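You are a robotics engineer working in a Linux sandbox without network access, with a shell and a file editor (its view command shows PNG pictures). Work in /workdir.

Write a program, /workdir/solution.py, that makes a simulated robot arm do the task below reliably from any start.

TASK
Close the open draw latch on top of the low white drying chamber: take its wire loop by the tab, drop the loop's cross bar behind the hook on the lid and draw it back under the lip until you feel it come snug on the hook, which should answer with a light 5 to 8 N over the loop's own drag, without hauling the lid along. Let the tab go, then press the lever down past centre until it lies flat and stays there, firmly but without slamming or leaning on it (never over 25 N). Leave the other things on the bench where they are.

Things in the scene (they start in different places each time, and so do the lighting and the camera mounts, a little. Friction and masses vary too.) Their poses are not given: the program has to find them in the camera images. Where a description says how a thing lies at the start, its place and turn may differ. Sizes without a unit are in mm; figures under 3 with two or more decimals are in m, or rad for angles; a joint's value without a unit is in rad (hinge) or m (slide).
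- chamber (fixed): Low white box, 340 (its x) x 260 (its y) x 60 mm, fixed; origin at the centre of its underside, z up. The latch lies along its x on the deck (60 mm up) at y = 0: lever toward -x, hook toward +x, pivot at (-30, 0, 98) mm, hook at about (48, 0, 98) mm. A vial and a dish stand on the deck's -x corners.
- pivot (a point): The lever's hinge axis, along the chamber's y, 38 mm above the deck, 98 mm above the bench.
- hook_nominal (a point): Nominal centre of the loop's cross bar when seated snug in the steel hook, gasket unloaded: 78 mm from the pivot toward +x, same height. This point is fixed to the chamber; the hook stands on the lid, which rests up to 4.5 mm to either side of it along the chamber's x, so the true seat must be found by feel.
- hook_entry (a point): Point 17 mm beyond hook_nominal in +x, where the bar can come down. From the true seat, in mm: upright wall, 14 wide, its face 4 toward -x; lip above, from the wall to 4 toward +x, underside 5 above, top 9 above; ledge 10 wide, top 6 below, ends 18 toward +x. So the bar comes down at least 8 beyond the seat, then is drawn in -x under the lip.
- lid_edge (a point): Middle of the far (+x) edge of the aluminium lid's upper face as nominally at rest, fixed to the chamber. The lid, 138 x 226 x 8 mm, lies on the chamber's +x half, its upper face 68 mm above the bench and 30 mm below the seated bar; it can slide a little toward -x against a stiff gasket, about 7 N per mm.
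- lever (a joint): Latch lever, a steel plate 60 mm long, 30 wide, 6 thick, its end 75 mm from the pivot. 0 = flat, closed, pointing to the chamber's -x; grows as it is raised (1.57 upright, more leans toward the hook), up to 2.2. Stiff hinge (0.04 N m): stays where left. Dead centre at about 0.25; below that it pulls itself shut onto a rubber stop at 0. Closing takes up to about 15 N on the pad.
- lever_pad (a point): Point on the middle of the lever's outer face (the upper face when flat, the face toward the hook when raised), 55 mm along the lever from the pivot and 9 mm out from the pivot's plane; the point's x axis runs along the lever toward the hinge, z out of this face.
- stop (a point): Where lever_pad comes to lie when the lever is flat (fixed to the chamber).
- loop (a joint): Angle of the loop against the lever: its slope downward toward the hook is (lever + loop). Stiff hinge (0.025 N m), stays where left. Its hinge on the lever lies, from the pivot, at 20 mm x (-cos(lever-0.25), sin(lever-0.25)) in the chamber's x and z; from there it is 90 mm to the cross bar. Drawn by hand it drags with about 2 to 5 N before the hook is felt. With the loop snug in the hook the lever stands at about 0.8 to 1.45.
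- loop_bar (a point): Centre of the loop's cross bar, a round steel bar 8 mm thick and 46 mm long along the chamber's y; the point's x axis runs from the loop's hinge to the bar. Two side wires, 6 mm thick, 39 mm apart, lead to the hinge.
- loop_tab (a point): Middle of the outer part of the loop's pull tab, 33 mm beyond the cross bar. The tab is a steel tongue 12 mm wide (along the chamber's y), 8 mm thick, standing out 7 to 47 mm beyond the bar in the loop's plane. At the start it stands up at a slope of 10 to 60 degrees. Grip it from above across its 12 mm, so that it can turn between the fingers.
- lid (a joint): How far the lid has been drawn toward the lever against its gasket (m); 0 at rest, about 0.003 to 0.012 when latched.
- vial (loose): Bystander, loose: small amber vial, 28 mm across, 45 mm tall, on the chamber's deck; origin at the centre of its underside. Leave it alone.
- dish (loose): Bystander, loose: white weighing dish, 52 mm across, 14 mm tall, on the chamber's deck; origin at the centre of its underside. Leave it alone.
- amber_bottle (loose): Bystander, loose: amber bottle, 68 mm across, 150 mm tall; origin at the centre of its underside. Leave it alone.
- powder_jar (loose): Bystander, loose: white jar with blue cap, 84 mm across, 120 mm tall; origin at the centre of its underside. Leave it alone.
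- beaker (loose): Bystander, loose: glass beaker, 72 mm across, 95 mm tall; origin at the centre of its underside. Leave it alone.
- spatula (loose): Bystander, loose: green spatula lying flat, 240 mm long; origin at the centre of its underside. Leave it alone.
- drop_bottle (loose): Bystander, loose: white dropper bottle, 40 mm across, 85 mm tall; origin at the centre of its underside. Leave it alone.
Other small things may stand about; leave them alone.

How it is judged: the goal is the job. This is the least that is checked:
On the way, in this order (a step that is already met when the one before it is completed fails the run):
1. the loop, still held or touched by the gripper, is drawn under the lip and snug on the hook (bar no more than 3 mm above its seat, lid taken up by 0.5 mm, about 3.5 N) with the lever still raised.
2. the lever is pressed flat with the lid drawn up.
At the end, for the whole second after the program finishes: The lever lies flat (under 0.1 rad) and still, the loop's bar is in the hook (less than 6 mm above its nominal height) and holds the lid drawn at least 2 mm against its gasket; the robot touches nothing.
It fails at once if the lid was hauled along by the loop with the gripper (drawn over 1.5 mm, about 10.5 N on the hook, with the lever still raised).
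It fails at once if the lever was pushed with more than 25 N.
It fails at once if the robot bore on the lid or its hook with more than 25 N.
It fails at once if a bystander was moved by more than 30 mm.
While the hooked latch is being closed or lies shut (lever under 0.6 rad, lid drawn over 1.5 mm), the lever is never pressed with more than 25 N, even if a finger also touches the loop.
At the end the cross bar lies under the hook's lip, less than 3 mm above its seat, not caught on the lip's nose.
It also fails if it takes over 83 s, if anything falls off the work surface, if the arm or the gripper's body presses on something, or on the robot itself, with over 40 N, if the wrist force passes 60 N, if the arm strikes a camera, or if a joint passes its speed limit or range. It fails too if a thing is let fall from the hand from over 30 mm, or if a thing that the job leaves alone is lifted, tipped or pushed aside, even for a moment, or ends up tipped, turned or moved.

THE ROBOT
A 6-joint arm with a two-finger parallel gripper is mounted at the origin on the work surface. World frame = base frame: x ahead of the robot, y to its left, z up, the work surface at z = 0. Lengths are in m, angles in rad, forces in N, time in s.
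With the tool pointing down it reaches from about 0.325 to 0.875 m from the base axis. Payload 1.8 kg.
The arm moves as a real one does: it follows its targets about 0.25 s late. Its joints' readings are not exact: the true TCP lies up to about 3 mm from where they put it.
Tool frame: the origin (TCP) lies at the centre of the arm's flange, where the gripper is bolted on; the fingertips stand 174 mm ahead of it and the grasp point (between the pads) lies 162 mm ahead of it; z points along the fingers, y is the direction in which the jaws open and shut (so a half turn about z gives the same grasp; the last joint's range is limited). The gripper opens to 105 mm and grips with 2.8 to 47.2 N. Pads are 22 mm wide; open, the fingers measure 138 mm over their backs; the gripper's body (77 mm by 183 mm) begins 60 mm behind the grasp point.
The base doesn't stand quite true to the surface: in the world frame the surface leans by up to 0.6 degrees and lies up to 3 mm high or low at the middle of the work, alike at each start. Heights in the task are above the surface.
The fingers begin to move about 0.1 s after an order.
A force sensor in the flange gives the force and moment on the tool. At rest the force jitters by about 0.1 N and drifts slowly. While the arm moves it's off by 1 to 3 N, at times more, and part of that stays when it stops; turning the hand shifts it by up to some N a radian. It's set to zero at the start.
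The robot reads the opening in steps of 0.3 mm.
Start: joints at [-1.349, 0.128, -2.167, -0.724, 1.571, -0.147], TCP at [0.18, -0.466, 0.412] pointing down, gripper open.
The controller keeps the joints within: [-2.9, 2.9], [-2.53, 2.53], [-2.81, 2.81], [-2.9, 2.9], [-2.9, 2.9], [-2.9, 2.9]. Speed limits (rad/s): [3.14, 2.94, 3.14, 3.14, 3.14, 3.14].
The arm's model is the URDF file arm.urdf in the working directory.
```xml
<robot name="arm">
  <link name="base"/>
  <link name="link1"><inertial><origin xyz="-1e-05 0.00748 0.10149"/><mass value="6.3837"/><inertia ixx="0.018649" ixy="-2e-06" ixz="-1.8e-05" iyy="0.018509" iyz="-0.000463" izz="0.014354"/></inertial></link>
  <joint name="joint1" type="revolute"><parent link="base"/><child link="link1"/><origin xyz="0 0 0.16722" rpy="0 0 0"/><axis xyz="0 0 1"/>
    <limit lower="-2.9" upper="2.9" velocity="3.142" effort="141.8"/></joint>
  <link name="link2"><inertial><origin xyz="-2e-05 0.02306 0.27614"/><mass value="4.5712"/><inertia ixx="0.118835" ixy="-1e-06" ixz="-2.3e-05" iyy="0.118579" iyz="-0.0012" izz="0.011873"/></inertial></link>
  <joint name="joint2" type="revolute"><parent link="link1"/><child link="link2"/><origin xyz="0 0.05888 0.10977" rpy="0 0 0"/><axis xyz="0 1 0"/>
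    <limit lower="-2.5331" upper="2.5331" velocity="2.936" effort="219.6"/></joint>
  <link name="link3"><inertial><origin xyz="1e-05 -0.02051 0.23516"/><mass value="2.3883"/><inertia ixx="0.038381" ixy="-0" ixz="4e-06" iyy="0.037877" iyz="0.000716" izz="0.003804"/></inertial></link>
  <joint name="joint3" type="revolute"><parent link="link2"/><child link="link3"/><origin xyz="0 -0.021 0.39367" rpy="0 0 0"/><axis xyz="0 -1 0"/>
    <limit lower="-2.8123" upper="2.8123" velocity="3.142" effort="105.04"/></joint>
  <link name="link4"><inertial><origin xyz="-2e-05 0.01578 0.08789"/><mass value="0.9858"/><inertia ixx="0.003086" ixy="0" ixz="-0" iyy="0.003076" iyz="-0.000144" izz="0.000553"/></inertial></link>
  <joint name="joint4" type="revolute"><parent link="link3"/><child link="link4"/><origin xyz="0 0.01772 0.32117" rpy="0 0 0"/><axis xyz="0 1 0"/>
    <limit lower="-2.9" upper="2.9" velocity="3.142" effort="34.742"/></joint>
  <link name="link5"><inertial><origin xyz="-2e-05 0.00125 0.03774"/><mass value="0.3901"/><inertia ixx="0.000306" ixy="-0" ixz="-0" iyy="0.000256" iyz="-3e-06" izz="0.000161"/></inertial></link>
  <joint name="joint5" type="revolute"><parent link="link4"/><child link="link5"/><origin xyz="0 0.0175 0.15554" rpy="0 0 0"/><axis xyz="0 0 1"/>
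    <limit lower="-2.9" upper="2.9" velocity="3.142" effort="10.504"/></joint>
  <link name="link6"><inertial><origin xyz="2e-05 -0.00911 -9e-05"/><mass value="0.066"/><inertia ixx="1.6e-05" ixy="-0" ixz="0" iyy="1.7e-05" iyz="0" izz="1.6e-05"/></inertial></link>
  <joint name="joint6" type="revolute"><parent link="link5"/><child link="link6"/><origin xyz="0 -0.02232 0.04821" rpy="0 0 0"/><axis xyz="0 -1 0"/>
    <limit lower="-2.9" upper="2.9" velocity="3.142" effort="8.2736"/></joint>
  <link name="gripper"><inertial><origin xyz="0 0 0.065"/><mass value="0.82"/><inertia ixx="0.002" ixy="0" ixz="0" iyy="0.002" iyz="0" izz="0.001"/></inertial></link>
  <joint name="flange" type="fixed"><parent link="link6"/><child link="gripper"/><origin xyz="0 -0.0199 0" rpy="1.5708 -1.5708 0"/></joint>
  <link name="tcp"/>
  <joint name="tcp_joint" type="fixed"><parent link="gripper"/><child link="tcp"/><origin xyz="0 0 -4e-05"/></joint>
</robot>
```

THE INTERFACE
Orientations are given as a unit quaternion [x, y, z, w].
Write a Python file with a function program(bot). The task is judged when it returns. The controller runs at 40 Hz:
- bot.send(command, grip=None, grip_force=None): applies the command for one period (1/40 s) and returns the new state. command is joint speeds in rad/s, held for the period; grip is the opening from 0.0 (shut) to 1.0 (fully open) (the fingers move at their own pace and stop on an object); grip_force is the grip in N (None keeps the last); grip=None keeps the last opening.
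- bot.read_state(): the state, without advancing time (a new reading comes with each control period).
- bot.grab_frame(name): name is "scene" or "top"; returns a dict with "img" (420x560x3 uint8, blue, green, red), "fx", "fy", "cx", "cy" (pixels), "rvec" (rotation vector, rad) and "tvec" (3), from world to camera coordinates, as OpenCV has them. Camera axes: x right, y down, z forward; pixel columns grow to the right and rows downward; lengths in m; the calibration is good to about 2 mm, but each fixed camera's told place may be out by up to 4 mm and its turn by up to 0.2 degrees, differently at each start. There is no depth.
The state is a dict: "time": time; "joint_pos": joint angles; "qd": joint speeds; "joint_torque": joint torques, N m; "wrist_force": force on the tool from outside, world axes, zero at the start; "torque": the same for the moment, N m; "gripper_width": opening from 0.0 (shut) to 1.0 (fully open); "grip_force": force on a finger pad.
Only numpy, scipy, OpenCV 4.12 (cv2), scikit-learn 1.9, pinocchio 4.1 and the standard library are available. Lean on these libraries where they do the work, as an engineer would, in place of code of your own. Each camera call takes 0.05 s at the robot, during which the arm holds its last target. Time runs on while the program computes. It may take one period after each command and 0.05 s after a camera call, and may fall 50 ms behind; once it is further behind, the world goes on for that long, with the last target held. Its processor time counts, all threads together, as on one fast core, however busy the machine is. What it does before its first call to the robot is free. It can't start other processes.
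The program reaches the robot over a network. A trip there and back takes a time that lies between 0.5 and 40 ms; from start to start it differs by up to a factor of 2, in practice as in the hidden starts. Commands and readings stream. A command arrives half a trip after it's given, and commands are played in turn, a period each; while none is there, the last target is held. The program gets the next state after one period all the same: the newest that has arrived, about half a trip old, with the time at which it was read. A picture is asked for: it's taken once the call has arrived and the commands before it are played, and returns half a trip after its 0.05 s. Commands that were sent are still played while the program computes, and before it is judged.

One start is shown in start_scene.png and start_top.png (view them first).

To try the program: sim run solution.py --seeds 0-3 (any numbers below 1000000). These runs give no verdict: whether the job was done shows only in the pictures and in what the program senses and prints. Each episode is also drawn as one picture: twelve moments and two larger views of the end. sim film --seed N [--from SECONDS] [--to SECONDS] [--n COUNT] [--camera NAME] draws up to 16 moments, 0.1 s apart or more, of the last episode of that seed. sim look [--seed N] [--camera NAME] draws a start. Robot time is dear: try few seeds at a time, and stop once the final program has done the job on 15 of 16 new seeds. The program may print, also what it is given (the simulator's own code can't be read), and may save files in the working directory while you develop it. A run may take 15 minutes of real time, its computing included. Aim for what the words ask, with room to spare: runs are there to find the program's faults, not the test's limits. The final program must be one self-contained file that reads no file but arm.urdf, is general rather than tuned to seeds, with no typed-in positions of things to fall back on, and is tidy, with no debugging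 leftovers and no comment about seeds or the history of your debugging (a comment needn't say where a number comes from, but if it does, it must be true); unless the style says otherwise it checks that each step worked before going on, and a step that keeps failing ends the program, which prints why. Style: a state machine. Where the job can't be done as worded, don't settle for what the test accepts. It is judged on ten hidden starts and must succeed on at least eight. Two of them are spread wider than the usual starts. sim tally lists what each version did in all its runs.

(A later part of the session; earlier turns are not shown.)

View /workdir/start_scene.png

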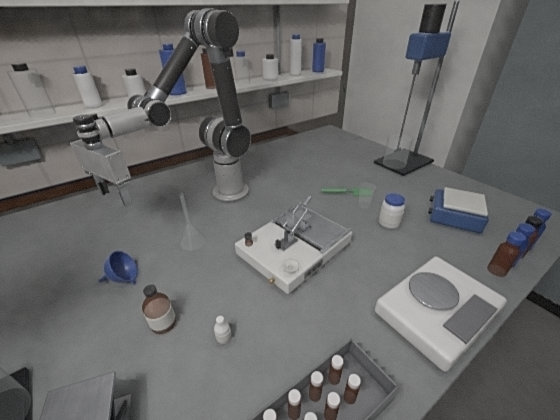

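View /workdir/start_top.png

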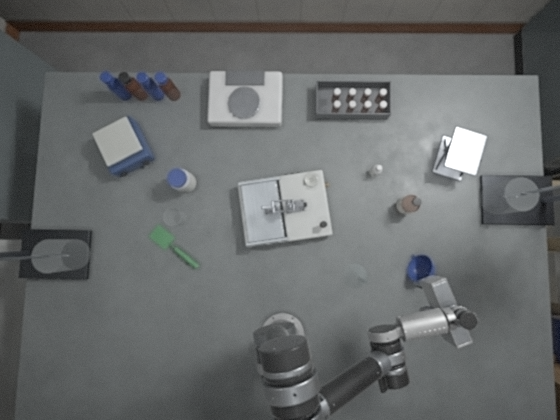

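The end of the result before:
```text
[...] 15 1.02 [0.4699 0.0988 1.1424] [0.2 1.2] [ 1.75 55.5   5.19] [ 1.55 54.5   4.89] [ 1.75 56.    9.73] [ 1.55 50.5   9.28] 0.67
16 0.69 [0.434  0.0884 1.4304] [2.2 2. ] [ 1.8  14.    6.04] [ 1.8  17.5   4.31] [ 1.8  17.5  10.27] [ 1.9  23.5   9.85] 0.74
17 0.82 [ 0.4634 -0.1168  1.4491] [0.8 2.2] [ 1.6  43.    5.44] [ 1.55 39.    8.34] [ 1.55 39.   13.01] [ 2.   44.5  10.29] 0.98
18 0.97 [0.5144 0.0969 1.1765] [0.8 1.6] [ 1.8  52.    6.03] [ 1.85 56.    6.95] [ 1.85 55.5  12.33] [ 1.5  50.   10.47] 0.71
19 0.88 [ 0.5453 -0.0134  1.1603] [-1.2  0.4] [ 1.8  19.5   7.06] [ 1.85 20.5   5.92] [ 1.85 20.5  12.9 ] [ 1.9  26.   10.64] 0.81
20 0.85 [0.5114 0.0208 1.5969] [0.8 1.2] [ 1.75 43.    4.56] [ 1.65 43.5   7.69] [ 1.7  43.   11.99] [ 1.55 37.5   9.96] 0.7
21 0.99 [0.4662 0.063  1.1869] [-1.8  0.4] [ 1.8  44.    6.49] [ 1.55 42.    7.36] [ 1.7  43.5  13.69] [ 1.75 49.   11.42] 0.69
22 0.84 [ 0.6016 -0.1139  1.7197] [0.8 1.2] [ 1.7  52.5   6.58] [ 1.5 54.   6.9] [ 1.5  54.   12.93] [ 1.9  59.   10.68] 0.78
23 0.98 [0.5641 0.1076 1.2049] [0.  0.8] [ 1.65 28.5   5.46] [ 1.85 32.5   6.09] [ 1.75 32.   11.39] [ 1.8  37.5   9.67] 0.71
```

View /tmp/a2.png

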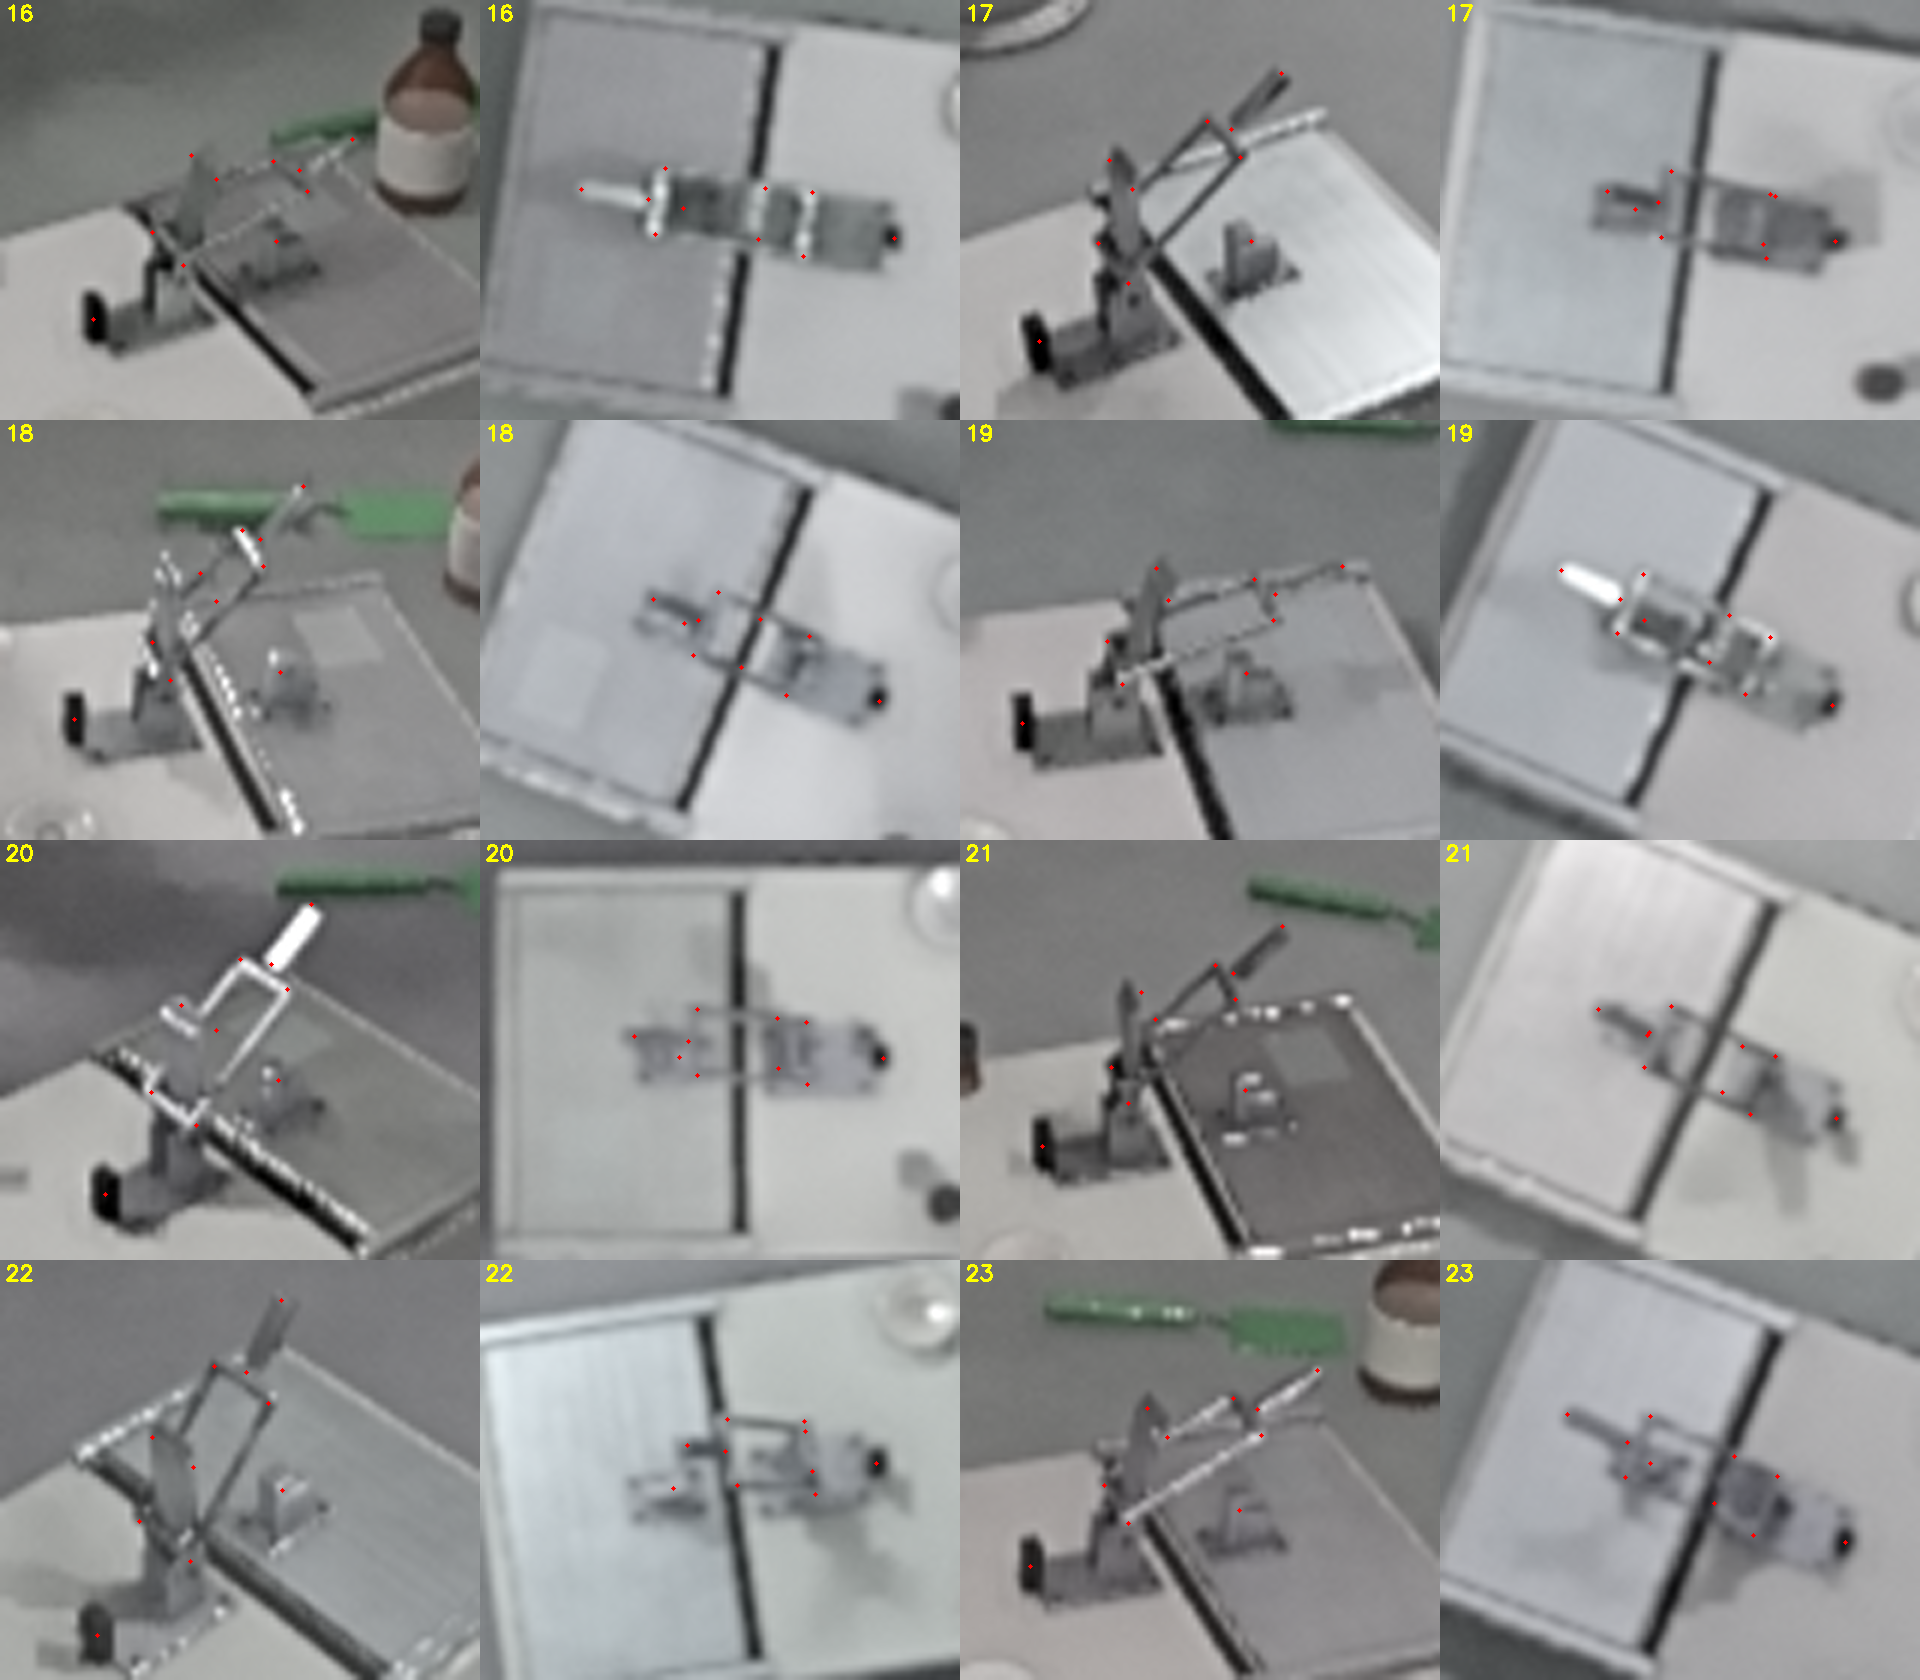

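```bash
cd /workdir; cat > dev/exp_tail.py <<'E'
import pinocchio as pin, pickle
DT=1/40
class Arm:
    def __init__(s,bot,model):
        s.bot=bot; s.model=model; s.data=model.createData(); s.fid=model.getFrameId('tcp')
        s.state=bot.read_state(); s.q=np.array(s.state['joint_pos']); s.log=[]; s.tag=''; s.F=[np.zeros(3)]*8
    def setframe(s,pose):
        s.R=yaw_matrix(pose[2]); s.o=np.array([pose[0],pose[1],0.]); s.target=s.fk(s.q)
    def fk(s,q):
        pin.framesForwardKinematics(s.model,s.data,q); M=s.data.oMf[s.fid]
        return s.R.T@(M.act(.174*Z)-s.o)
    def ik(s,p,q,it=2):
        G=pin.SE3(s.Rt,s.o+s.R@p+.174*Z)
        for _ in range(it):
            J=pin.computeFrameJacobian(s.model,s.data,q,s.fid); pin.framesForwardKinematics(s.model,s.data,q)
            e=pin.log6(s.data.oMf[s.fid].actInv(G)).vector; d=np.linalg.solve(J,e); q=q+d/max(1,abs(d).max()/.3)
        return q
    def sendq(s,q,grip=None,gf=None):
        v=np.clip((q-s.q)/DT,-2,2); s.q=s.q+v*DT; s.state=st=s.bot.send(v,grip,gf)
        s.pos=s.fk(np.array(st['joint_pos'])); s.F.append(s.R.T@st['wrist_force']); s.f=np.mean(s.F[-3:],0)
        s.log.append(dict(tag=s.tag,t=st['time'],cmd=s.fk(s.q),pos=s.pos,F=s.F[-1],M=s.R.T@st['torque'],w=st['gripper_width']*105,gf=st['grip_force'],q=st['joint_pos'],qd=st['qd'],tau=st['joint_torque']))
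    def step(s,p,grip=None,gf=None):
        s.target=np.array(p); s.sendq(s.ik(s.target,s.q),grip,gf)
    def wait(s,T,grip=None,gf=None):
        for _ in range(int(T/DT)): s.step(s.target,grip,gf)
    def path(s,fn,T):
        n=int(T/DT)+1
        for i in range(1,n+1):
            u=i/n; s.step(fn(u**3*(10-15*u+6*u*u)))
    def move(s,p,v=.1):
        a=s.target; p=np.array(p); s.path(lambda u:a+(p-a)*u,max(.4,1.5*np.linalg.norm(p-a)/v))
    def touch(s,d,v,dist,thr):
        f0=None
        for i in range(int(dist/v/DT)):
            s.step(s.target+d*v*DT)
            if i==20:f0=np.mean(s.F[-6:],0)
            if f0 is not None and -(s.f-f0)@d>thr:
                p=s.pos.copy(); s.step(p); return p
def program(bot):
    model=pin.buildModelFromUrdf('arm.urdf')
    fr={n:[bot.grab_frame(n) for _ in range(3)] for n in('top','scene')}
    top,sc=View(fr['top']),View(fr['scene'])
    p,_=search_chamber(top); p=fit_top(top,p); align(sc,p)
    A,S=np.meshgrid(np.arange(1.0,2.21,.05),np.radians(np.arange(0,72,.5)),indexing='ij')
    i=(loop_scores(top,p,A,S)+loop_scores(sc,p,A,S)).argmax(); a,sl=A.flat[i],S.flat[i]
    print(p,a,np.degrees(sl))
    r=Arm(bot,model); r.setframe(p)
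    try:
        q0=r.q.copy(); c=[]
        for sg in(1,-1):
            r.Rt=r.R@np.diag([sg,-sg,-1.]); c.append((r.ik(np.array([.153,0,.27]),q0+[1.35,0,0,0,0,0],60),r.Rt))
        print([x[0].round(2) for x in c])
        q1,r.Rt=min(c,key=lambda x:abs(x[0][5]-q0[5])); r.tag='go'
        for i in range(1,101):
            u=i/100; r.sendq(q0+(q1-q0)*u**3*(10-15*u+6*u*u),0,20)
        r.target=r.fk(r.q); r.wait(.7)
        r.tag='down'; r.move([.153,0,.078],.2); r.wait(.7)
        r.tag='tz'; z=r.touch(-Z,.005,.022,3); r.wait(.6); print('z',z)
        r.tag='mv'; r.move(z+.006*Z); r.move([.180,0,z[2]+.006]); r.move([.180,0,z[2]-.005]); r.wait(.6)
        r.tag='tx'; x=r.touch(-X,.005,.026,3); r.wait(.6); print('x',x)
        dz=z[2]-.068
        tab=loop_hinge(a)+TAB_GRIP*along_loop(sl); g=tab+Z*(dz-.011)
        r.tag='mv'; r.move(x+.006*X); r.wait(.05,.4); r.move([r.target[0],0,g[2]+.045],.2); r.move(g+.045*Z,.2); r.move(g); r.wait(.6)
        r.tag='grip'; f0=np.mean(r.F[-8:],0)
        for i in range(100):
            fy=r.f[1]-f0[1]
            r.step(r.target+Y*np.clip((fy-np.clip(fy,-.5,.5))*.002,-.008,.008)*DT,max(0,.3-i*.003),12)
        r.wait(.5); print('w',r.state['gripper_width']*105,r.target)
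        y=r.target[1]; off=Y*y+Z*(dz-.011)
        s1=np.radians(3); a1=2.0
        r.tag='swing'; r.path(lambda u:loop_hinge(a+(a1-a)*u)+TAB_GRIP*along_loop(sl+(s1-sl)*u)+off,3); r.wait(.6)
        r.tag='out'; print('lim',r.touch(X,.003,.015,5)); r.wait(.6)
        r.tag='in'; r.touch(-X,.004,.02,15); r.wait(.6)
        r.tag='out2'; r.touch(X,.002,.008,15); r.wait(.6)
        r.tag='in2'; r.touch(-X,.001,.004,15); r.wait(.6)
    finally:
        pickle.dump(r.log,open('/workdir/data/log_%04d.pkl'%(p[0]*1e4),'wb')); print('log_%04d'%(p[0]*1e4))
E
cat dev/vis.py dev/exp_tail.py > dev/exp1.py
cat > dev/plot.py <<'E'
import sys,pickle,cv2,numpy as np
L=pickle.load(open(sys.argv[1],'rb')); t0=float(sys.argv[2]) if len(sys.argv)>2 else 0; t1=float(sys.argv[3]) if len(sys.argv)>3 else 99
L=[l for l in L if t0<=l['t']<=t1]; t=np.array([l['t'] for l in L]); g=lambda k:np.array([l[k] for l in L])
Wd,H=1800,230
rows=[('Fx',[g('F')[:,0]]),('Fy',[g('F')[:,1]]),('Fz',[g('F')[:,2]]),('x',[g('pos')[:,0]*1e3,g('cmd')[:,0]*1e3]),('z',[g('pos')[:,2]*1e3,g('cmd')[:,2]*1e3]),('y,w,gf',[g('pos')[:,1].clip(-.01,.01)*1e3,g('w').clip(0,30),g('gf')])]
out=[];px=lambda x:(60+(x-t[0])/(t[-1]-t[0])*(Wd-70))
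for n,ys in rows:
    im=np.full((H,Wd,3),255,np.uint8); lo=min(y.min() for y in ys); hi=max(y.max() for y in ys)+1e-6; py=lambda y:H-10-(y-lo)/(hi-lo)*(H-25)
    st=min([s for s in(.2,.5,1,2,5,10,20,50,100,200) if (hi-lo)/s<9])
    for v in np.arange(np.ceil(lo/st)*st,hi,st): cv2.line(im,(60,int(py(v))),(Wd,int(py(v))),(225,)*3); cv2.putText(im,'%g'%round(v,2),(5,int(py(v))+4),0,.4,(0,0,0))
    for v in np.arange(np.ceil(t[0]),t[-1],1): cv2.line(im,(int(px(v)),0),(int(px(v)),H),(238,)*3); cv2.putText(im,'%g'%v,(int(px(v)),H-2),0,.33,(90,)*3)
    for i in range(len(L)):
        if i==0 or L[i]['tag']!=L[i-1]['tag']: cv2.line(im,(int(px(t[i])),0),(int(px(t[i])),H),(0,180,0)); cv2.putText(im,L[i]['tag'][:9],(int(px(t[i]))+2,25),0,.4,(0,120,0))
    for y,c in zip(ys,[(200,0,0),(0,0,220),(0,150,200)]): cv2.polylines(im,[np.int32(np.c_[px(t),py(y)])],False,c,1,cv2.LINE_AA)
    cv2.putText(im,n,(62,12),0,.5,(0,0,0)); out.append(im)
cv2.imwrite('/tmp/p.png',np.vstack(out))
E
sim run dev/exp1.py --seeds 5; python3 dev/plot.py $(ls -t data/log_*|head -1)
```

View /tmp/p.png

```text
seed 5: ran (46.19 s, 0.62 s of it while the program computed)
  peaks (forces smoothed over 0.04 s; joint_speed as a share of its limit): {'wrist_N': 15.22, 'joint_speed': 0.4}
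  printed:
    [0.53706987 0.13819164 1.36948983] 1.6000000000000005 46.0
    [array([ 0.35,  0.38, -1.69, -0.51,  1.57, -1.01]), array([ 0.35,  0.38, -1.69, -0.51,  1.57,  2.13])]
    z [ 0.15345156 -0.00073378  0.06717241]
    x [ 0.16289878 -0.00061501  0.06316178]
    w 11.894219817767654 [0.05106285 0.00177484 0.19416568]
    lim [0.10113466 0.00085861 0.11211914]
    log_5370
seed 5 drawn, picture: /workdir/pics/film_25_5.png
1 run
```

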